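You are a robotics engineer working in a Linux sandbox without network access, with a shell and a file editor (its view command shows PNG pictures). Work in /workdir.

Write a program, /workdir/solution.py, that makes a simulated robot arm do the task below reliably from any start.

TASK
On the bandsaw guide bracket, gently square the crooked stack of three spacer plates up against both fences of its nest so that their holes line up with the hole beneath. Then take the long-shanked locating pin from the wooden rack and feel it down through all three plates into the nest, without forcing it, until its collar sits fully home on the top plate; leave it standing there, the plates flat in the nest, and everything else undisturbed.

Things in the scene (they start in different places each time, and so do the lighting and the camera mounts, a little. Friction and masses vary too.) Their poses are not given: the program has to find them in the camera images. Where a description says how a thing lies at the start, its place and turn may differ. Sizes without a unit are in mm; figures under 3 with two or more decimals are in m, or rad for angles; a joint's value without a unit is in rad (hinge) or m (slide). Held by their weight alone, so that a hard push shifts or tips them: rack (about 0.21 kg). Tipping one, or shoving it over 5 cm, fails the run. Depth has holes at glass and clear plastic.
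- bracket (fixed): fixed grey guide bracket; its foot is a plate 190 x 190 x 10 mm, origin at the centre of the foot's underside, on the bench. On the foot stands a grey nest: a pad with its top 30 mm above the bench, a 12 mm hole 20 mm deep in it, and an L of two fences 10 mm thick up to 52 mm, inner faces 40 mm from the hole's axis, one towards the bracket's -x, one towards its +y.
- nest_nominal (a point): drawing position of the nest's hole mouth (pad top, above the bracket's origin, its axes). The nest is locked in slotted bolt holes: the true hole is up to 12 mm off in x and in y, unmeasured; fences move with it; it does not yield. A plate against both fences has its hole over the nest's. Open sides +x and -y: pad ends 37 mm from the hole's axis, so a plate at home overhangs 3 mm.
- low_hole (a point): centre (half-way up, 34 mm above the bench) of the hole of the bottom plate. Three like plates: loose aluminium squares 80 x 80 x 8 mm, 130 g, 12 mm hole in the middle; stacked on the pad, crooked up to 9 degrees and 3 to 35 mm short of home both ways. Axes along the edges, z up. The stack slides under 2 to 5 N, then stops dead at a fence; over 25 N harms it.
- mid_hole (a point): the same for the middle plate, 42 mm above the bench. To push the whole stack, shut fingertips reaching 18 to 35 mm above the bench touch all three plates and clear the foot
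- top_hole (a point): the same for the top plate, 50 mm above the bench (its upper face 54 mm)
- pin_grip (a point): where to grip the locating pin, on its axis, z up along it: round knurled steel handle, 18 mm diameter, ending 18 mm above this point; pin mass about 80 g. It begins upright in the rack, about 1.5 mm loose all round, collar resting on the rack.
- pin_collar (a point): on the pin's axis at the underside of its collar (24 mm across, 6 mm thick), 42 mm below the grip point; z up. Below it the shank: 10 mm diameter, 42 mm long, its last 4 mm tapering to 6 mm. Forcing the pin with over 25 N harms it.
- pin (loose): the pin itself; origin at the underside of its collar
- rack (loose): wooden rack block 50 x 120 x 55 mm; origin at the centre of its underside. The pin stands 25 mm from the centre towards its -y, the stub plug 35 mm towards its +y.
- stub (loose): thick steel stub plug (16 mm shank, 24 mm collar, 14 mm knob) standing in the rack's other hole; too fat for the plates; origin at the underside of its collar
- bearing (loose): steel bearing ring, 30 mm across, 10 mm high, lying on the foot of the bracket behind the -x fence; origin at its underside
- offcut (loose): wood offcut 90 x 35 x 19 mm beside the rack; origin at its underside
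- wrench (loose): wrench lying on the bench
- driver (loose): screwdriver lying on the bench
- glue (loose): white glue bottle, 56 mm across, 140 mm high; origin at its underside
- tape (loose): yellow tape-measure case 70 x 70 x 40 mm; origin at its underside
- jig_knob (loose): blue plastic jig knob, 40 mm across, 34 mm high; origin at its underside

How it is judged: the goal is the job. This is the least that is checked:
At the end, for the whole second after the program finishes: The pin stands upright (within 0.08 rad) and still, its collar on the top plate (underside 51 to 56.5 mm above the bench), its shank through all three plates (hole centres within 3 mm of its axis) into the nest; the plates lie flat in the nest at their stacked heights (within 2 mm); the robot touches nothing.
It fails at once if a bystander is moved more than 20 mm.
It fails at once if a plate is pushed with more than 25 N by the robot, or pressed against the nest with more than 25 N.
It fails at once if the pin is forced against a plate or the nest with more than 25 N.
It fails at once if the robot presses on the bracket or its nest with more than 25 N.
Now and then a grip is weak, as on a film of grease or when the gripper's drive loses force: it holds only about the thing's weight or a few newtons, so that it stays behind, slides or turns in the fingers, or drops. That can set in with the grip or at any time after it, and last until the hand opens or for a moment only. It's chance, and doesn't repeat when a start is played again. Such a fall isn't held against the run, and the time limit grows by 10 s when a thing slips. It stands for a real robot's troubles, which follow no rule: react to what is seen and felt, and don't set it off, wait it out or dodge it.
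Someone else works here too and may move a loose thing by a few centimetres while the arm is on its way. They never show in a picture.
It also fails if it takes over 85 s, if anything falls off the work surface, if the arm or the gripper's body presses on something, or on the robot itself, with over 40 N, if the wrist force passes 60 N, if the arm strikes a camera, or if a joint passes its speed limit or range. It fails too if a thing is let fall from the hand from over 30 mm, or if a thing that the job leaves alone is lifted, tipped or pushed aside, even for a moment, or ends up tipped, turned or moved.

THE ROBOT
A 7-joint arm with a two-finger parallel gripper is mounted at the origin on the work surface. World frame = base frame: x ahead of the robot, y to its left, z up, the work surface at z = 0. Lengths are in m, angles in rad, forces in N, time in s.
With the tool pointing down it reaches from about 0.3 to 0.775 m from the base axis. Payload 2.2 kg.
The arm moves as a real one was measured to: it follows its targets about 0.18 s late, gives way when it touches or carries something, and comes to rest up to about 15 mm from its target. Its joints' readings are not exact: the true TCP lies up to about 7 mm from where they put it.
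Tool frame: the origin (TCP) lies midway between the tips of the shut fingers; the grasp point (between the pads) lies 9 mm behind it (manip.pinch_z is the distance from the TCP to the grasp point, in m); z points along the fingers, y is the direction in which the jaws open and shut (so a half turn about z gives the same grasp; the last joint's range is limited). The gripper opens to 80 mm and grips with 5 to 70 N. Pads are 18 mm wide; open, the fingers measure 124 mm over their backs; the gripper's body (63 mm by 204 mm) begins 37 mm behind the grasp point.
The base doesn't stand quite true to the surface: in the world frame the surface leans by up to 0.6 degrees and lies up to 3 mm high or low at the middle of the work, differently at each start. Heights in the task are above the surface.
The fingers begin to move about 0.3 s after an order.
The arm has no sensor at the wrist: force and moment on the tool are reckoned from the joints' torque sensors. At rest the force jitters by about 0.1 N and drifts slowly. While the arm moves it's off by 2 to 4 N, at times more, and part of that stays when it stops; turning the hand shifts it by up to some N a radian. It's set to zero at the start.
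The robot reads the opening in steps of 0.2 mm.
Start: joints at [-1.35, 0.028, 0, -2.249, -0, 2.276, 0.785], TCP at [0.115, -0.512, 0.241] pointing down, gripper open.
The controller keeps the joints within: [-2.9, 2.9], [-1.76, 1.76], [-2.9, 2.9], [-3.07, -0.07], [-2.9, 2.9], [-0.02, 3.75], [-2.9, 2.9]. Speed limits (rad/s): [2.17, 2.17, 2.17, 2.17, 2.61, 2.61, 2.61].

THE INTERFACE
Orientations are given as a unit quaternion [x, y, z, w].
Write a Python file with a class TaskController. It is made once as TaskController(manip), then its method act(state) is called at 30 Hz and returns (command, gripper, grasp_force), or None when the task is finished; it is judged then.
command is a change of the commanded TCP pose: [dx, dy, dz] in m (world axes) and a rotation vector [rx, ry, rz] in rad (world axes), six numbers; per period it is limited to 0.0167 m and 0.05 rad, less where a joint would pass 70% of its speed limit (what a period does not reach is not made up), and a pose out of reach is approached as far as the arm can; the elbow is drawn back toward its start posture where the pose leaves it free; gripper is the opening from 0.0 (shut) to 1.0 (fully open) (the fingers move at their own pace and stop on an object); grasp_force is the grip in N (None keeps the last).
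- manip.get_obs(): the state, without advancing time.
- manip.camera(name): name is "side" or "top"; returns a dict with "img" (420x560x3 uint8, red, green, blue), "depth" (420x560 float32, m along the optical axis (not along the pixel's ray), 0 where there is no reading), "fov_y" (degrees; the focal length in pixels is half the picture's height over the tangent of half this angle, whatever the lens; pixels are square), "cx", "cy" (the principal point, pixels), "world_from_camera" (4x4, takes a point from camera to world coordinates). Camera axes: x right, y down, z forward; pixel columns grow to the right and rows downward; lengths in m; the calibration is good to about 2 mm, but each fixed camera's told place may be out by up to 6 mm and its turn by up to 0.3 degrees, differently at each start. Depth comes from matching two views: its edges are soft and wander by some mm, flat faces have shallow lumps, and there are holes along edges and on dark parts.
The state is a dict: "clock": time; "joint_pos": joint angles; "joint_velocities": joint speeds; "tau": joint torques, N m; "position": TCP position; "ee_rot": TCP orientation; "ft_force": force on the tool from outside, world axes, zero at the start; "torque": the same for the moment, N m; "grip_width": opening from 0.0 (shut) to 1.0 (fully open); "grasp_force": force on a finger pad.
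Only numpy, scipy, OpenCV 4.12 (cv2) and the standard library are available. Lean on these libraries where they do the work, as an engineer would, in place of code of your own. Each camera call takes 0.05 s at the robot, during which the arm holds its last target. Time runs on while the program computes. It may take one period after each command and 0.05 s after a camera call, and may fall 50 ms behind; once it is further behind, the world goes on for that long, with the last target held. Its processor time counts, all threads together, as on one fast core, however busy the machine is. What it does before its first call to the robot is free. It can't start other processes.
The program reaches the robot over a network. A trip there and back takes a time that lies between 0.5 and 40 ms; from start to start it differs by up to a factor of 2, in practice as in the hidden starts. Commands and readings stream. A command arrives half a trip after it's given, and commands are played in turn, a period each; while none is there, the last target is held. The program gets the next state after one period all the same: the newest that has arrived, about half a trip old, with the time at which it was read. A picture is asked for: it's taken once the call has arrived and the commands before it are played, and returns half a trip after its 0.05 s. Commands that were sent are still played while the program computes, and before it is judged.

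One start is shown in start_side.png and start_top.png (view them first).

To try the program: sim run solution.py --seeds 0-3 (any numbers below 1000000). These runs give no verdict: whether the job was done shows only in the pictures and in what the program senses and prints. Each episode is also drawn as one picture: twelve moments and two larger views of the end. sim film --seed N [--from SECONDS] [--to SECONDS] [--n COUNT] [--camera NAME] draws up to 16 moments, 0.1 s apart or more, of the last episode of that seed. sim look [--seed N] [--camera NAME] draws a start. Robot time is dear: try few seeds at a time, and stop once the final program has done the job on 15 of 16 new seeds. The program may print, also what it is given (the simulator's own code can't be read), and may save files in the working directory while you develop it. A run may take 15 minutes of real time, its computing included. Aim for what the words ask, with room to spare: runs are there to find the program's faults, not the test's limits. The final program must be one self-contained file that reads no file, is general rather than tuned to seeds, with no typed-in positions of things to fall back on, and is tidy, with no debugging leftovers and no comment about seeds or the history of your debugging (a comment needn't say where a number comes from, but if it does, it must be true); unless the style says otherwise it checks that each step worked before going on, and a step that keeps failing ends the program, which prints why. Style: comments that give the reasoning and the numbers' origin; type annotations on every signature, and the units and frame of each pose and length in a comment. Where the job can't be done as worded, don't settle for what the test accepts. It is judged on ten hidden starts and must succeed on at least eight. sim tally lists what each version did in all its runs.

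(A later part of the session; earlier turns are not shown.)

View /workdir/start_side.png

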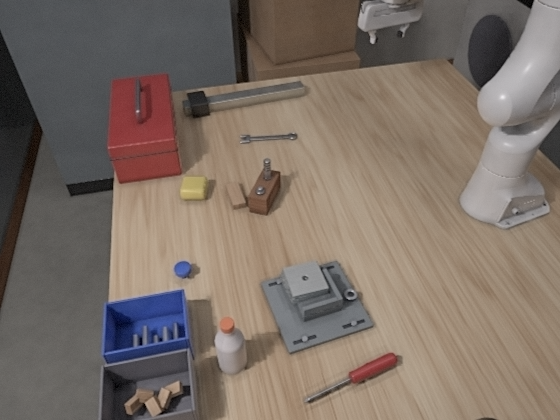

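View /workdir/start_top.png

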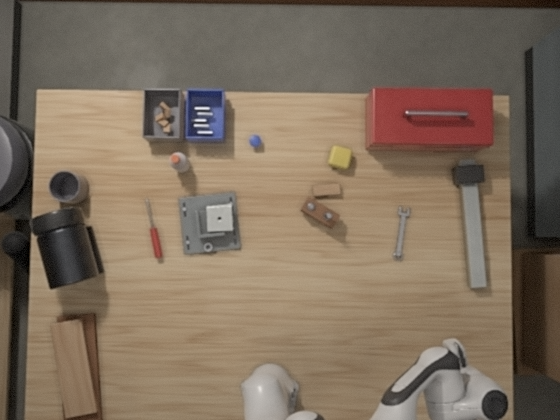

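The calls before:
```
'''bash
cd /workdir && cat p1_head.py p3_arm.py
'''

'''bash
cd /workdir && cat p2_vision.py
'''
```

```text
"""Square three spacer plates in their nest, then seat the locating pin through them.

Method
  1. Find the bracket, the stack and the rack in the two fixed cameras.
  2. Press the stack towards each fence in turn with the shut fingers until it moves no more.
     Where the fingers stop gives the hole's place in the arm's own readings, which the
     cameras cannot do to the 3 mm that the pin's taper catches.
  3. Line the open fingers up with the pin in the side picture, and grip it a quarter turn
     on, so that the camera centres it one way and the jaws the other.
  4. Lower it under a force limit, trying around the spot if it lands on the plate, until the
     collar seats. Let go and check.
If the pin gets away, it is looked for and taken again, from the rack or from where it lies.

Units are m, rad, N and s throughout, unless a comment says otherwise. Frames:
  world    the arm's base frame, as the joint readings give it.
  bench    world x and y as one camera tells them, and height above the bench plane as that
           same camera sees it. This takes out the camera's own error in height and lean.
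  bracket  the bracket's axes; fences towards -x and +y.
  tool     origin at the TCP, z along the fingers, y along the jaws' travel.
"""

from __future__ import annotations

from collections import deque
from typing import Any, Callable, Generator, Sequence

import cv2
import numpy as np
from scipy import ndimage, optimize
from scipy.spatial.transform import Rotation, Slerp

Array = np.ndarray
Steps = Generator[None, None, Any]  # a routine that yields once per control period

DT = 1 / 30  # s, control period
UP = np.array([0.0, 0.0, 1.0])  # world

# Sizes from the task's description, m. Heights are above the bench.
FOOT_SIZE = (0.190, 0.190, 0.010)
PAD_TOP, PAD_REACH = 0.030, 0.037
FENCE_TOP, FENCE_THICKNESS = 0.052, 0.010
NEST_PLAY = 0.012  # the hole is this far at most from the foot's centre, each way
PLATE_HALF, STACK_TOP, HOLE_RADIUS = 0.040, 0.054, 0.006
RACK_SIZE = (0.050, 0.120, 0.055)
PIN_IN_RACK, STUB_IN_RACK = -0.025, 0.035  # along the rack's y
STUB_TOP = 0.075  # in the rack: 55 mm, a collar like the pin's, and the 14 mm knob
SHANK_LENGTH, SHANK_RADIUS = 0.042, 0.005
COLLAR_THICKNESS, COLLAR_RADIUS = 0.006, 0.012
HANDLE_TOP, HANDLE_RADIUS = 0.060, 0.009  # top is measured from the collar's underside
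GRIP_ABOVE_COLLAR = 0.042
MAX_OPENING, PAD_HALF_WIDTH = 0.080, 0.009
BODY_HALF = np.array([0.0315, 0.102])  # gripper body, tool x and y
BODY_BEHIND_TCP = 0.046  # 37 mm behind the grasp point, which is 9 mm behind the TCP


class StepFailed(Exception):
    """A step did not work and retrying did not help; the message says why."""


def turn(yaw: float) -> Array:
    """2x2 rotation by yaw (rad); its columns are the turned frame's x and y axes."""
    return np.array([[np.cos(yaw), -np.sin(yaw)], [np.sin(yaw), np.cos(yaw)]])


def at_height(xy: Array, z: float) -> Array:
    """Append the height z (m) to one or many xy points (m, any frame)."""
    xy = np.asarray(xy, float)
    return np.concatenate([xy, np.full(xy.shape[:-1] + (1,), z)], axis=-1)


def limited(vector: Array, length: float) -> Array:
    """The vector, shortened to the given length (same unit) if it is longer."""
    return vector * min(1.0, length / max(float(np.linalg.norm(vector)), 1e-12))


# ---------------------------------------------------------------------------------- motion


def pointing_down(yaw: float) -> Rotation:
    """Tool orientation (world) with the fingers straight down and tool x at yaw (rad)."""
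    return Rotation.from_euler("xz", [np.pi, yaw])


def about_vertical(angle: float) -> Rotation:
    """A turn by angle (rad) about the world's z."""
    return Rotation.from_euler("z", angle)


def jacobian(joints: Array, beyond_wrist: float) -> Array:
    """6x7 Jacobian (world; m and rad) of the point beyond_wrist (m) along joint 7's axis."""
    # The Franka arm's modified Denavit-Hartenberg rows: a (m), d (m), alpha (quarter turns).
    rows = ((0, 0.333, 0), (0, 0, -1), (0, 0.316, 1), (0.0825, 0, 1), (-0.0825, 0.384, -1), (0, 0, 1), (0.088, 0, 1))
    twists = Rotation.from_euler("XZ", [(row[2] * np.pi / 2, angle) for row, angle in zip(rows, joints)])
    frame, origin, axes, origins = np.eye(3), np.zeros(3), [], []
    for (a, d, _), twist in zip(rows, twists.as_matrix()):
        origin = origin + a * frame[:, 0]
        frame = frame @ twist
        origin = origin + d * frame[:, 2]
        axes.append(frame[:, 2])
        origins.append(origin)
    point = origin + beyond_wrist * frame[:, 2]
    return np.vstack([np.cross(axes, point - np.array(origins)).T, np.transpose(axes)])


class Arm:
    """Makes the TCP follow a goal pose (world), and offers moves in free space and by touch.

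    Joint friction leaves the bare arm up to 10 mm and 2 degrees off its target. So the target
    is led by as much as the friction takes, and a PID loop on the measured pose removes the
    rest. Along a direction in which the arm is feeling for contact the loop is off, so that
    the arm stays as soft as it was built.
    """

    # An impedance model that reproduces logged free motion to about 2 mm: joint and flange
    # stiffness (N m/rad, N/m), and joint friction (N m), set a little low so as not to overdo it.
    JOINT_STIFFNESS = np.diag([40.0, 30, 50, 25, 35, 25, 10])
    FLANGE_STIFFNESS = np.diag([400.0, 400, 400, 15, 15, 15])
    FRICTION = np.array([0.35, 0.8, 0.35, 0.9, 0.65, 0.3, 0.4])
    FLANGE, TCP = 0.107, 0.2192  # m along joint 7's axis
    JOINT_LOW = np.array([-2.9, -1.76, -2.9, -3.07, -2.9, -0.02, -2.9])  # rad
    JOINT_HIGH = np.array([2.9, 1.76, 2.9, -0.07, 2.9, 3.75, 2.9])  # rad
    JOINT_SPEEDS = np.array([2.17] * 4 + [2.61] * 3)  # rad/s
    # Loop gains (1, 1/s, s), tuned on that model for quick settling without ringing.
    GAIN_P, GAIN_I, GAIN_D = 0.6, 4.5, 0.09
    MAX_ERROR = np.array([0.006] * 3 + [0.024] * 3)  # m and rad; larger errors are only lag
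    MAX_TRIM = np.array([0.03] * 3 + [0.08] * 3)  # m and rad, about three times the dead band

    def __init__(self, state: dict) -> None:
        self.forces: deque[Array] = deque(maxlen=20)  # N, world
        self.track: deque[Array] = deque(maxlen=8)  # m, world
        self.sense(state)
        self.goal, self.goal_rot = self.position.copy(), self.rotation  # m, world
        self.sent, self.sent_rot = self.position.copy(), self.rotation  # the robot's own target
        self.forget_goals()
        self.trim = np.zeros(6)  # the loop's integral: m and rad, world
        self.smooth_error = np.zeros(6)  # m and rad, world
        self.joint_sense = np.zeros(7)  # -1 to 1: which way each joint was last asked to go
        self.soft_axis = np.zeros(3)  # unit vector (world) while feeling, else zero
        self.force_zero = np.zeros(3)  # N, world
        self.opening, self.grip_force = MAX_OPENING, 40.0  # m, N

    def forget_goals(self) -> None:
        """Start the 0.4 s memory of goals afresh."""
        self.past_goals = deque([(self.goal.copy(), self.goal_rot)] * 13, maxlen=13)

    def sense(self, state: dict) -> None:
        """Take in one period's readings."""
        self.clock = float(state["clock"])
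        self.joints = np.array(state["joint_pos"])
        self.position = np.array(state["position"])  # m, world
        self.rotation = Rotation.from_quat(state["ee_rot"])
        self.width = float(state["grip_width"]) * MAX_OPENING  # m
        self.pad_force = float(state["grasp_force"])  # DBG
        self.forces.append(np.array(state["ft_force"]))
        self.track.append(self.position)

    def command(self) -> tuple[Array, float, float]:
        """This period's order to the robot."""
        last, last_rot = self.past_goals[-1]
        advance = np.append(self.goal - last, (self.goal_rot * last_rot.inv()).as_rotvec())
        self.past_goals.append((self.goal.copy(), self.goal_rot))
        # The arm follows late and smoothly: it is due at the mean goal of 0.1 to 0.4 s ago.
        due = np.mean([goal for goal, _ in self.past_goals][:-3], axis=0)
        error = np.append(due - self.position, (self.past_goals[5][1] * self.rotation.inv()).as_rotvec())
        error[:3] -= self.soft_axis * (self.soft_axis @ error[:3])
        error = np.clip(error, -self.MAX_ERROR, self.MAX_ERROR)
        self.trim = np.clip(self.trim + self.GAIN_I * DT * error, -self.MAX_TRIM, self.MAX_TRIM)
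        self.smooth_error += 0.5 * (error - self.smooth_error)
        lead = self.trim + self.GAIN_P * error + self.GAIN_D * (error - self.smooth_error) / DT
        lead += self.friction_lead(advance + error * DT)
        # Stay inside the interface's limits per period, so that `sent` remains its true target.
        step = limited(self.goal + lead[:3] - self.sent, 0.016)
        twist = limited((Rotation.from_rotvec(lead[3:]) * self.goal_rot * self.sent_rot.inv()).as_rotvec(), 0.048)
        self.sent = self.sent + step
        self.sent_rot = Rotation.from_rotvec(twist) * self.sent_rot
        return np.append(step, twist), self.opening / MAX_OPENING, self.grip_force

    def friction_lead(self, wanted: Array) -> Array:
        """Offset of the target that overcomes joint friction for a wanted step (m and rad, world)."""
        at_tcp, at_flange = jacobian(self.joints, self.TCP), jacobian(self.joints, self.FLANGE)
        # A joint's sense turns over within 4 mrad of travel, so that noise does not flip it.
        self.joint_sense = np.clip(self.joint_sense + np.linalg.pinv(at_tcp) @ wanted / 0.002, -1, 1)
        stiffness = self.JOINT_STIFFNESS + at_flange.T @ self.FLANGE_STIFFNESS @ at_flange
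        return at_tcp @ np.linalg.solve(stiffness, self.FRICTION * self.joint_sense)

    @property
    def force(self) -> Array:
        """Contact force on the tool (N, world), averaged over 0.1 s."""
        return np.mean(list(self.forces)[-3:], axis=0) - self.force_zero

    def tare(self) -> None:
        """Zero the force on its mean over the last 0.7 s, which must have been free of contact."""
        self.force_zero = np.mean(self.forces, axis=0)

    def rehearse(self, position: Array, rotation: Rotation) -> tuple[float, float]:
        """Least time (s) of a straight move to a pose (m, world), and its room (rad) to joint limits."""
        way = np.append(position - self.goal, (rotation * self.goal_rot.inv()).as_rotvec())
        count = 2 + int(np.linalg.norm(way[:3]) / 0.04 + np.linalg.norm(way[3:]) / 0.12)
        path = [self.joints]
        for _ in range(count):
            path.append(path[-1] + np.linalg.pinv(jacobian(path[-1], self.TCP)) @ way / count)
        # A move peaks at 1.5 times its mean rate. The robot cuts commands short at 70 % of a
        # joint's speed limit and at 1.5 rad/s of tool turn; plan for 55 % and 1.35 rad/s.
        joint_time = np.max(np.abs(np.diff(path, axis=0)) * count / (0.55 * self.JOINT_SPEEDS))
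        seconds = 1.5 * max(joint_time, np.linalg.norm(way[3:]) / 1.35)
        room = np.minimum(path - self.JOINT_LOW, self.JOINT_HIGH - path)
        return float(seconds), float(room[count // 2:].min())  # it may start near a limit

    def easiest(self, position: Array, rotations: Sequence[Rotation]) -> Rotation:
        """The orientation that is quickest to reach at position (m, world) well inside joint limits."""
        plans = [self.rehearse(position, rotation) for rotation in rotations]
        best = max(range(len(plans)), key=lambda i: (min(plans[i][1], 0.3), -plans[i][0]))
        if plans[best][1] < 0.08:
            raise StepFailed(f"the hand cannot be turned as needed at {position.round(3)}")
        return rotations[best]

    def either_way(self, position: Array, rotation: Rotation) -> Rotation:
        """The easier of an orientation and its half turn about the fingers, which grips alike."""
        return self.easiest(position, [rotation, rotation * Rotation.from_euler("z", np.pi)])

    def wait(self, seconds: float) -> Steps:
        """Hold the goal."""
        for _ in range(round(seconds / DT)):
            yield

    def move(self, position: Array, rotation: Rotation | None = None, speed: float = 0.25) -> Steps:
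        """Move the goal smoothly to a pose (m, world) at a mean speed (m/s)."""
        start, start_rot = self.goal.copy(), self.goal_rot
        rotation = start_rot if rotation is None else rotation
        twist = (rotation * start_rot.inv()).as_rotvec()
        distance = np.linalg.norm(position - start)
        # The last term holds the acceleration under 1.5 m/s^2.
        seconds = max(distance / speed, self.rehearse(position, rotation)[0], 2 * np.sqrt(distance))
        for share in np.linspace(0, 1, int(seconds / DT) + 2)[1:]:
            eased = share * share * (3 - 2 * share)
            self.goal = start + eased * (position - start)
            self.goal_rot = Rotation.from_rotvec(eased * twist) * start_rot
            yield

    def settle(self, tolerance: float, timeout: float = 1.5) -> Steps:
        """Wait until the TCP has stayed within tolerance (m) of the goal for 0.1 s."""
        calm = 0
        for _ in range(round(timeout / DT)):
            # An angle counts by how far it would move the tip of a held pin, 0.075 m away.
            tilt = np.linalg.norm((self.goal_rot * self.rotation.inv()).as_rotvec()[:2])
            calm = calm + 1 if max(np.linalg.norm(self.goal - self.position), 0.075 * tilt) < tolerance else 0
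            if calm >= 3:
                return
            yield
        if np.linalg.norm(self.goal - self.position) > 0.01:
            raise StepFailed(f"the arm does not reach {self.goal.round(3)}")

    def feel(self, direction: Array, distance: float, speed: float, force: float, comply_below: float = 0.0) -> Steps:
        """Advance along direction (world) until held up by force (N); False if distance (m) ran out.

        The goal's speed (m/s) tapers as the force builds, which keeps the overshoot small in
        spite of the lag. Below the height comply_below (m, world) the goal also gives way to
        sideways forces. The arm is left pressing: follow with relax().
        """
        self.soft_axis = axis = direction / np.linalg.norm(direction)
        start = self.position
        for _ in range(round((distance / speed + 4.0) / DT)):
            comply = self.position[2] < comply_below
            against = -self.force @ axis
            sideways = self.force + against * axis
            # Sideways force counts too, or a slanting contact could build up unnoticed.
            load = np.hypot(max(against, 0.0), 0.0 if comply else np.linalg.norm(sideways))
            stalled = (self.track[-1] - self.track[0]) @ axis < 0.0004  # under 2 mm/s
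            if (load > force - 1.5 and stalled) or load > force + 3.0:
                return True
            if (self.position - start) @ axis > distance:
                return False
            self.goal = self.goal + axis * speed * DT * np.clip((force - load) / 4.0, -0.5, 1.0)
            if comply:  # 2 mm/s per N, beyond the 2.5 N that the reading wanders by
                self.goal += limited(0.002 * (sideways - limited(sideways, 2.5)), 0.01) * DT
            yield
        return True

    def descend(self, z: float, force: float) -> Steps:
        """Go straight down to z (m, world); stop and return False on meeting force (N) on the way."""
        self.tare()
        # The last 4 mm are left to the lag.
        blocked = yield from self.feel(-UP, self.position[2] - z - 0.004, 0.035, force)
        self.relax()
        self.goal[2] = self.position[2] + 0.002 if blocked else z
        yield from self.settle(0.002)
        if not blocked:
            self.tare()
        return not blocked

    def relax(self) -> None:
        """Stop pressing: put the goal, along the soft axis, where the TCP is."""
        axis, self.soft_axis = self.soft_axis, np.zeros(3)
        self.goal = self.goal + axis * (axis @ (self.position - self.goal))
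        self.trim[:3] -= axis * (axis @ self.trim[:3])
        self.forget_goals()

    def set_fingers(self, opening: float, force: float) -> Steps:
        """Order an opening (m) and grip force (N), and wait for the fingers to stop."""
        self.opening, self.grip_force = opening, force
        yield from self.wait(0.4)  # they start 0.3 s after the order
        for _ in range(15):
            before = self.width
            yield from self.wait(0.1)
            if abs(self.width - before) < 0.0005:
                return
```

```text
# ------------------------------------------------------------------------------ perception


class View:
    """A few frames of one camera, averaged, with its geometry in the bench frame."""

    def __init__(self, frames: Sequence[dict], plane: Array | None = None) -> None:
        """plane: bench as world z = a x + b y + c (m); fitted to the depth if not given."""
        first = frames[0]
        rows, cols = first["depth"].shape
        self.focal = rows / 2 / np.tan(np.radians(first["fov_y"]) / 2)  # px
        self.principal = np.array([first["cx"], first["cy"]])  # px
        self.axes = first["world_from_camera"][:3, :3]
        self.origin = first["world_from_camera"][:3, 3]  # m, world

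        depths = np.array([frame["depth"] for frame in frames])
        count = (depths > 0).sum(axis=0)
        depth = np.where(count > 0, depths.sum(axis=0) / np.maximum(count, 1), np.nan)
        v, u = np.mgrid[:rows, :cols]
        rays = np.dstack([(u - first["cx"]) / self.focal, (v - first["cy"]) / self.focal, np.ones_like(depth)])
        self.points = (rays * depth[..., None]) @ self.axes.T + self.origin
        self.plane = self._fit_bench(self.points) if plane is None else plane
        self.points[..., 2] -= self._bench_z(self.points)  # m, bench frame; NaN without depth

        # Two maps from 0 to 1, both relative to the bench's own colour so that lighting cancels:
        # grey (less saturated than the bench: metal) and brown (redder in hue: the rack).
        rgb = np.mean([frame["img"] for frame in frames], axis=0, dtype=np.float32)
        self.brightness = rgb.sum(axis=2) + 1
        self.tint = rgb[..., 0] - rgb[..., 2]
        warmth = self.tint / self.brightness
        redness = (rgb[..., 0] - rgb[..., 1]) / self.brightness
        bench = in_reach(self.points) & (np.abs(self.points[..., 2]) < 0.005)
        wood_warmth, wood_redness = np.median(warmth[bench]), np.median(redness[bench])
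        self.grey = np.clip(1 - np.abs(warmth) / wood_warmth, 0, 1)
        self.brown = np.clip((redness - warmth * wood_redness / wood_warmth) / 0.03, 0, 1)

    @staticmethod
    def _fit_bench(points: Array) -> Array:
        """Plane (a, b, c) through the world points (m) that lie near z = 0 within reach."""
        near = points[::4, ::4].reshape(-1, 3)
        near = near[in_reach(near) & (np.abs(near[:, 2]) < 0.03)]
        design = at_height(near[:, :2], 1.0)
        keep = np.ones(len(near), bool)
        for tolerance in (0.015, 0.010, 0.007, 0.007):  # m, down to the size of the depth's lumps
            plane = np.linalg.lstsq(design[keep], near[keep, 2], rcond=None)[0]
            keep = np.abs(design @ plane - near[:, 2]) < tolerance
        return plane

    def _bench_z(self, points: Array) -> Array:
        """World z (m) of the bench under the given points (m, world x and y)."""
        return points[..., :2] @ self.plane[:2] + self.plane[2]

    def project(self, points: Array) -> Array:
        """Pixels (column, row) of points (m, bench frame)."""
        local = (points + self._bench_z(points)[..., None] * UP - self.origin) @ self.axes
        return local[..., :2] / local[..., 2:] * self.focal + self.principal

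    def across(self, xy: Array) -> Array:
        """Horizontal unit vector (bench frame) square to the line of sight to xy (m)."""
        sight = self.origin[:2] - xy
        return np.array([-sight[1], sight[0]]) / np.linalg.norm(sight)

    def sample(self, image: Array, points: Array) -> Array:
        """The image's values where points (m, bench frame) appear."""
        return bilinear(image, self.project(points))


def bilinear(image: Array, pixels: Array) -> Array:
    """The image's values at fractional pixels (column, row)."""
    return ndimage.map_coordinates(image, [pixels[..., 1], pixels[..., 0]], order=1, mode="nearest")


def in_reach(points: Array) -> Array:
    """Which points (m, world or bench) lie ahead of the robot within its downward reach."""
    radius = np.hypot(points[..., 0], points[..., 1])
    return (points[..., 0] > 0.2) & (radius > 0.27) & (radius < 0.79)


def grid(half: float, step: float) -> Array:
    """Square grid of xy offsets (m), indexed [ix, iy], out to +-half."""
    count = round(half / step)
    ticks = np.arange(-count, count + 1) * step
    return np.stack(np.meshgrid(ticks, ticks, indexing="ij"), axis=-1)


def peak(score: Array) -> tuple[int, ...]:
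    """Index of the largest value."""
    return np.unravel_index(np.argmax(score), score.shape)


def refine(cost: Callable[[Array], float], start: Array) -> optimize.OptimizeResult:
    """Minimise cost over a planar pose (x, y in m; yaw in rad) that is already close."""
    simplex = start + np.vstack([np.zeros(3), np.diag([0.005, 0.005, 0.06])])
    return optimize.minimize(cost, start, method="Nelder-Mead",
                             options={"initial_simplex": simplex, "xatol": 2e-4, "fatol": 1e-3})


def box_outline_score(view: View, image: Array, size: Sequence[float], pose: Array) -> float:
    """Mean step in the image from outside to inside the outline of a box on the bench.

    size is in m; pose is x, y (m, bench frame) and yaw (rad). A perfect match scores 1.
    """
    corners = np.array([[-1, -1], [-1, 1], [1, 1], [1, -1]]) * np.array(size[:2]) / 2 @ turn(pose[2]).T + pose[:2]
    pixels = view.project(np.vstack([at_height(corners, 0.0), at_height(corners, size[2])]))
    hull = pixels[cv2.convexHull(pixels.astype(np.float32), returnPoints=False)[:, 0]]
    sides = np.roll(hull, -1, axis=0) - hull
    lengths = np.linalg.norm(sides, axis=1)
    inward = np.column_stack([-sides[:, 1], sides[:, 0]]) / np.maximum(lengths, 1e-6)[:, None]
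    edge = hull[:, None] + np.linspace(0.04, 0.96, 16)[:, None] * sides[:, None]
    across = np.array([0.7, 1.5, 2.5])[:, None, None, None] * inward[:, None]  # px
    step = bilinear(image, edge + across) - bilinear(image, edge - across)
    return float(np.average(step.mean(axis=(0, 2)), weights=lengths))


def fit_box(view: View, image: Array, size: Sequence[float], guesses: Sequence[Array]) -> tuple[Array, float]:
    """Refine the best of the guessed poses (x, y in m, bench frame; yaw); return it and its score."""
    def cost(pose: Array) -> float:
        return -box_outline_score(view, image, size, pose)

    fit = refine(cost, min(guesses, key=cost))
    return fit.x, -fit.fun


def densest(points: Array, window: float) -> Array:
    """Centre (xy, m) of the square window (m) that holds the most of the points (m, bench)."""
    cell = 0.004  # m, about one pixel of the top camera
    low = points[:, :2].min(axis=0) - window
    bins = [np.arange(a, b + window, cell) for a, b in zip(low, points[:, :2].max(axis=0))]
    counts = np.histogram2d(points[:, 0], points[:, 1], bins)[0]
    smooth = ndimage.gaussian_filter(ndimage.uniform_filter(counts, round(window / cell) | 1), 2)
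    return low + (np.array(peak(smooth)) + 0.5) * cell


def find_foot(top: View) -> Array:
    """Pose of the bracket's foot (x, y in m, bench frame; yaw only up to a quarter turn)."""
    height = top.points[..., 2]
    metal = top.points[(top.grey > 0.6) & in_reach(top.points) & (height > -0.01) & (height < 0.07)]
    if len(metal) < 1000:  # the foot alone covers some 3000 pixels
        raise StepFailed("the bracket is not in the top picture")
    centre = densest(metal, FOOT_SIZE[0])
    guesses = [np.append(centre + shift, yaw) for shift in grid(0.008, 0.008).reshape(-1, 2)
               for yaw in np.radians(np.arange(-45, 45, 5))]
    pose, score = fit_box(top, top.grey, FOOT_SIZE, guesses)
    if score < 0.25:  # blurred colour holds a true match to 0.4 to 0.65
        raise StepFailed(f"the bracket's outline matches poorly ({score:.2f})")
    return pose


HOLE_CONTRAST = 2.0  # find_hole() gave 3.3 to 12 on true holes


def find_hole(view: View, around: Array, reach: float) -> tuple[Array, float]:
    """The top plate's hole (xy, m, bench frame) within reach (m) of around, and its contrast.

    The hole is a small spot, dark or glinting, in the middle of an evenly bright patch.
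    """
    cell, margin = 0.001, 0.026  # m; the patch is kept well inside the 80 mm plate
    spots = around + grid(reach + margin, cell)
    image = view.sample(view.brightness, at_height(spots, STACK_TOP))
    radius = np.linalg.norm(grid(margin, cell), axis=-1)
    disc, ring = radius <= HOLE_RADIUS, (radius > 0.011) & (radius <= margin)

    def mean(values: Array, mask: Array) -> Array:
        return cv2.filter2D(values, -1, (mask / mask.sum()).astype(np.float32))

    level = mean(image, ring)
    ring_spread = np.sqrt(np.maximum(mean(image**2, ring) - level**2, 0))
    disc_spread = mean(np.abs(image - level), disc)
    inner = (slice(round(margin / cell), -round(margin / cell)),) * 2
    score = (disc_spread / (ring_spread + 0.03 * level))[inner]
    best = peak(score)
    return spots[inner][best], float(score[best])


def find_nest(top: View, foot: Array, stack: Array) -> tuple[Array, float]:
    """The nest's hole (xy, m, bench frame) and the bracket's full yaw (rad).

    Matches the heights of pad and fences, leaving out the stack (centre xy, m, bench frame),
    for each of the four ways that the square foot may be turned.
    """
    cell, half = 0.002, 0.066  # m
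    height = np.nan_to_num(top.points[..., 2], nan=PAD_TOP)
    x, y = np.moveaxis(grid(half, cell), -1, 0)
    back = PLATE_HALF + FENCE_THICKNESS
    pad = (x > -back) & (x < PAD_REACH) & (y > -PAD_REACH) & (y < back)
    fences = pad & ((x < -PLATE_HALF) | (y > PLATE_HALF))
    model = np.select([fences, pad], [FENCE_TOP, PAD_TOP], FOOT_SIZE[2])
    shifts = grid(NEST_PLAY + 0.002, cell).reshape(-1, 2)
    fits = []
    for yaw in foot[2] + np.array([0, 1, -1, 2]) * np.pi / 2:
        for shift in shifts:
            hole = foot[:2] + turn(yaw) @ shift
            short = (stack - hole) @ turn(yaw)  # bracket frame
            if short[0] < -0.004 or short[1] > 0.004:  # the stack would be inside a fence
                continue
            covered = np.maximum(np.abs(x - short[0]), np.abs(y - short[1])) < PLATE_HALF
            expected = cv2.GaussianBlur(np.where(covered, STACK_TOP, model), (0, 0), 0.004 / cell)
            seen = top.sample(height, at_height(hole + np.dstack([x, y])[::2, ::2] @ turn(yaw).T, 0.04))
            fits.append((np.std(seen - expected[::2, ::2]), hole, yaw))
    if not fits:
        raise StepFailed("the stack does not lie in the nest")
    return min(fits, key=lambda fit: fit[0])[1:]


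def find_rack(view: View, last: Array | None = None) -> tuple[Array, float]:
    """Pose of the rack (x, y in m, bench frame; yaw in rad) and its score.

    Given its last pose, looks within 0.16 m of that and keeps the sense of the yaw. Otherwise
    looks everywhere within reach, and the yaw may be a half turn out.
    """
    level = np.abs(view.points[..., 2] - RACK_SIZE[2]) < 0.010
    points = view.points[level & (view.brown > 0.1) & (view.grey < 0.3) & in_reach(view.points)]
    if last is not None:
        points = points[np.linalg.norm(points[:, :2] - last[:2], axis=1) < 0.16]
    if len(points) < 60:  # its top covers 350 pixels or more
        raise StepFailed("the rack is not in the picture")
    points = points[np.linalg.norm(points[:, :2] - densest(points, 0.08), axis=1) < 0.08, :2]
    centre, (first, second), degrees = cv2.minAreaRect(points.astype(np.float32))
    yaw = np.radians(degrees + (90 if first > second else 0))
    if last is not None and np.cos(yaw - last[2]) < 0:
        yaw += np.pi
    guesses = [np.append(np.array(centre) + shift, yaw + twist)
               for shift in grid(0.012, 0.006).reshape(-1, 2) for twist in (-0.12, 0.0, 0.12)]
    return fit_box(view, view.brown, RACK_SIZE, guesses)


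def on_rack(rack: Array, along: float) -> Array:
    """The place (xy, m, the frame of the rack's pose) at along (m) on the rack's y axis."""
    return rack[:2] + along * turn(rack[2])[:, 1]


TALL = 0.078  # m; height_near() read 90 mm or more on a standing pin, about 55 mm on bare plates


def height_near(top: View, xy: Array) -> float:
    """Height (m) that the top camera reads for what stands within 16 mm of xy (m, bench frame)."""
    heights = np.sort(top.points[np.linalg.norm(top.points[..., :2] - xy, axis=-1) < 0.016, 2])
    return float(heights[-5]) if len(heights) >= 5 else 0.0  # fifth highest, against stray readings


def upright_slice(view: View, base: Array, across: Array, offsets: Array, heights: Array) -> Array:
    """Log brightness [height, offset] in an upright plane through base (xy, m, bench frame).

    across is the plane's horizontal unit vector; offsets along it and heights are in m.
    """
    line = base + offsets[:, None] * across
    return np.log(view.sample(view.brightness, np.array([at_height(line, height) for height in heights])))


def pads_offset(view: View, tcp: Array, across: Array, opening: float) -> tuple[float, float]:
    """How far (m) along across the open pads' midpoint appears from tcp (m, bench), and contrast.

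    The jaws must lie along across, square to the line of sight. The pads are black, so each
    inner face shows as a step down in brightness, half the opening (m) from the midpoint.
    """
    offsets = np.arange(-0.016, 0.016, 0.0002)
    heights = tcp[2] + np.arange(0.0, 0.011, 0.002)  # the middle of the pads
    steps = []
    for side in (-1, 1):
        gap, pad = (upright_slice(view, tcp[:2], across, offsets + side * (opening / 2 + depth), heights)
                    for depth in (-0.002, 0.002))
        steps.append((gap - pad).mean(axis=0))
    contrast = np.minimum(*steps)
    best = np.argmax(contrast + np.mean(steps, axis=0))
    return float(offsets[best]), float(contrast[best])


def pads_nearness(view: View, tcp: Array, across: Array, opening: float) -> tuple[float, float]:
    """How much nearer (m) the camera the open pads appear than tcp (m, bench), and contrast.

    tcp must be right in height and along across. Seen from above at a slant, the pads' lower
    ends then appear the lower the nearer they are.
    """
    drops = np.arange(-0.008, 0.026, 0.00025)  # m below the TCP
    middles = np.array([-1, 1]) * (opening / 2 + 0.0035)  # the pads are some 7 mm thick
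    below, above = (upright_slice(view, tcp[:2], across, middles, tcp[2] - drops + step) for step in (-0.0025, 0.0025))
    contrast = (below - above).min(axis=1)
    best = np.argmax(contrast + (below - above).mean(axis=1))
    sight = view.origin - tcp
    # The end that shows is 5.7 mm in front of the TCP: the mean over eight logged grips.
    return float(drops[best] * np.linalg.norm(sight[:2]) / sight[2] - 0.0057), float(contrast[best])


def handle_offset(view: View, pin: Array, across: Array, collar: float) -> tuple[float, float]:
    """How far (m) along across the upright pin's handle appears from pin (xy, m, bench), and contrast.

    collar is the height (m) of the collar's underside. Looks for two edges a handle apart.
    """
    offsets = np.arange(-0.006, 0.006, 0.0002)
    heights = collar + np.arange(0.024, HANDLE_TOP, 0.002)  # higher than the collar's rim appears
    edges = []
    for side in (-1, 1):
        outer, inner = (upright_slice(view, pin, across, offsets + side * (HANDLE_RADIUS + depth), heights)
                        for depth in (0.0015, -0.0025))
        # Smoothing along the pin evens out the knurl; the background may be lighter or darker.
        edges.append(np.abs(ndimage.uniform_filter1d(outer - inner, 5, axis=0)).mean(axis=0))
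    contrast = np.minimum(*edges)
    best = np.argmax(contrast + np.mean(edges, axis=0))
    return float(offsets[best]), float(contrast[best])


STANDING = 0.102  # m; standing_top() read 114 mm or more on a standing pin, under 90 mm on a bare hole


def standing_top(view: View, xy: Array, base: float) -> float:
    """Height (m) up to which something stands on the spot xy (m, bench frame), from base (m) up.

    Climbs the upright line through xy until the side camera sees past it. The outline is
    used, since the depth of a thing as thin as the pin is blurred into its background.
    """
    heights = np.arange(base + 0.024, base + 0.115, 0.001)
    across = view.across(xy)
    lines = np.array([[at_height(xy + offset * across, h) for h in heights] for offset in (-0.004, 0.0, 0.004)])
    seen = view.sample(np.nan_to_num(view.points[..., 2], nan=np.inf).clip(max=0.2), lines).max(axis=0)
    past = seen < (heights + base) / 2 - 0.012
    return float(heights[np.argmax(past)] if past.any() else heights[-1])


def pin_radius(along: Array) -> Array:
    """The pin's radius (m) at distances along its axis (m, from the collar's underside); 0 beyond."""
    ends = (-SHANK_LENGTH, 0.0, COLLAR_THICKNESS, HANDLE_TOP)
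    return np.select([along < end for end in ends], [0.0, SHANK_RADIUS, COLLAR_RADIUS, HANDLE_RADIUS], 0.0)


def new_metal(now: View, before: View, ignore: Array) -> Array:
    """Map (0 to 1) of where steel has appeared between two views from the same camera.

    On wood it takes away most of the warm tint, which shadows do far less. On the grey bracket
    it shows as a change of brightness together with a gain in height. Whatever appears within
    the hull of the points ignore (m, bench frame) is left out.
    """
    on_wood = np.clip((before.tint - now.tint) / np.maximum(before.tint, 20) / 0.75, 0, 1)
    risen = ndimage.gaussian_filter(np.nan_to_num(now.points[..., 2] - before.points[..., 2]), 1.5)
    changed = ndimage.gaussian_filter(np.abs(np.log(now.brightness / before.brightness)), 0.7)
    on_metal = np.clip(changed / 0.2, 0, 1) * np.clip(risen / 0.006, 0, 1) * (risen < 0.022)
    evidence = np.where(before.grey > 0.6, on_metal, on_wood).astype(np.float32)
    return cv2.fillConvexPoly(evidence, cv2.convexHull(now.project(ignore).round().astype(np.int32)), 0.0)


def find_lying_pin(view: View, evidence: Array, around: Array) -> tuple[Array, float]:
    """The lying pin within 0.45 m of around (xy, m, bench frame), from the top camera's new_metal().

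    Returns its collar's x, y (m, bench frame) and the heading of its handle (rad), and a score.
    """
    def template(heading: float, cell: float) -> Array:
        """Weights that average over the pin's outline and subtract the band around it."""
        local = grid(0.072, cell) @ turn(heading)
        inside = np.abs(local[..., 1]) < pin_radius(local[..., 0])
        band = ndimage.binary_dilation(inside, iterations=round(0.010 / cell)) & ~inside
        return (inside / inside.sum() - band / band.sum()).astype(np.float32)

    spots = around + grid(0.45, 0.003)
    image = view.sample(evidence, at_height(spots, COLLAR_RADIUS)) * in_reach(spots)
    headings = np.radians(np.arange(0, 360, 10))
    scores = np.array([cv2.filter2D(image, -1, template(heading, 0.003)) for heading in headings])
    turned, *cell = peak(scores)

    weights, local = template(0.0, 0.001), grid(0.072, 0.001)
    local, weights = local[weights != 0], weights[weights != 0]

    def cost(pose: Array) -> float:
        return -float(view.sample(evidence, at_height(pose[:2] + local @ turn(pose[2]).T, COLLAR_RADIUS)) @ weights)

    # The coarse match hardly tells handle from shank, so refine it both ways round.
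    collar, heading = spots[tuple(cell)], headings[turned]
    reversed_collar = collar + (HANDLE_TOP - SHANK_LENGTH) * turn(heading)[:, 0]
    fit = min(refine(cost, np.append(collar, heading)), refine(cost, np.append(reversed_collar, heading + np.pi)),
              key=lambda result: result.fun)
    return fit.x, -fit.fun


def resting_line(ground: Array, along: Array) -> tuple[float, float]:
    """Height (m) at the collar, and slope, of a lying pin's axis.

    ground holds the heights (m) under the places along its axis (m, from the collar). The pin
    rests with its centre of mass, 21 mm up the handle by its sizes, as low as the ground lets it.
    """
    fit = optimize.linprog([1.0, 0.021], A_ub=-np.column_stack([np.ones_like(along), along]),
                           b_ub=-(ground + pin_radius(along)), bounds=(None, None))
    return fit.x[0], fit.x[1]
```

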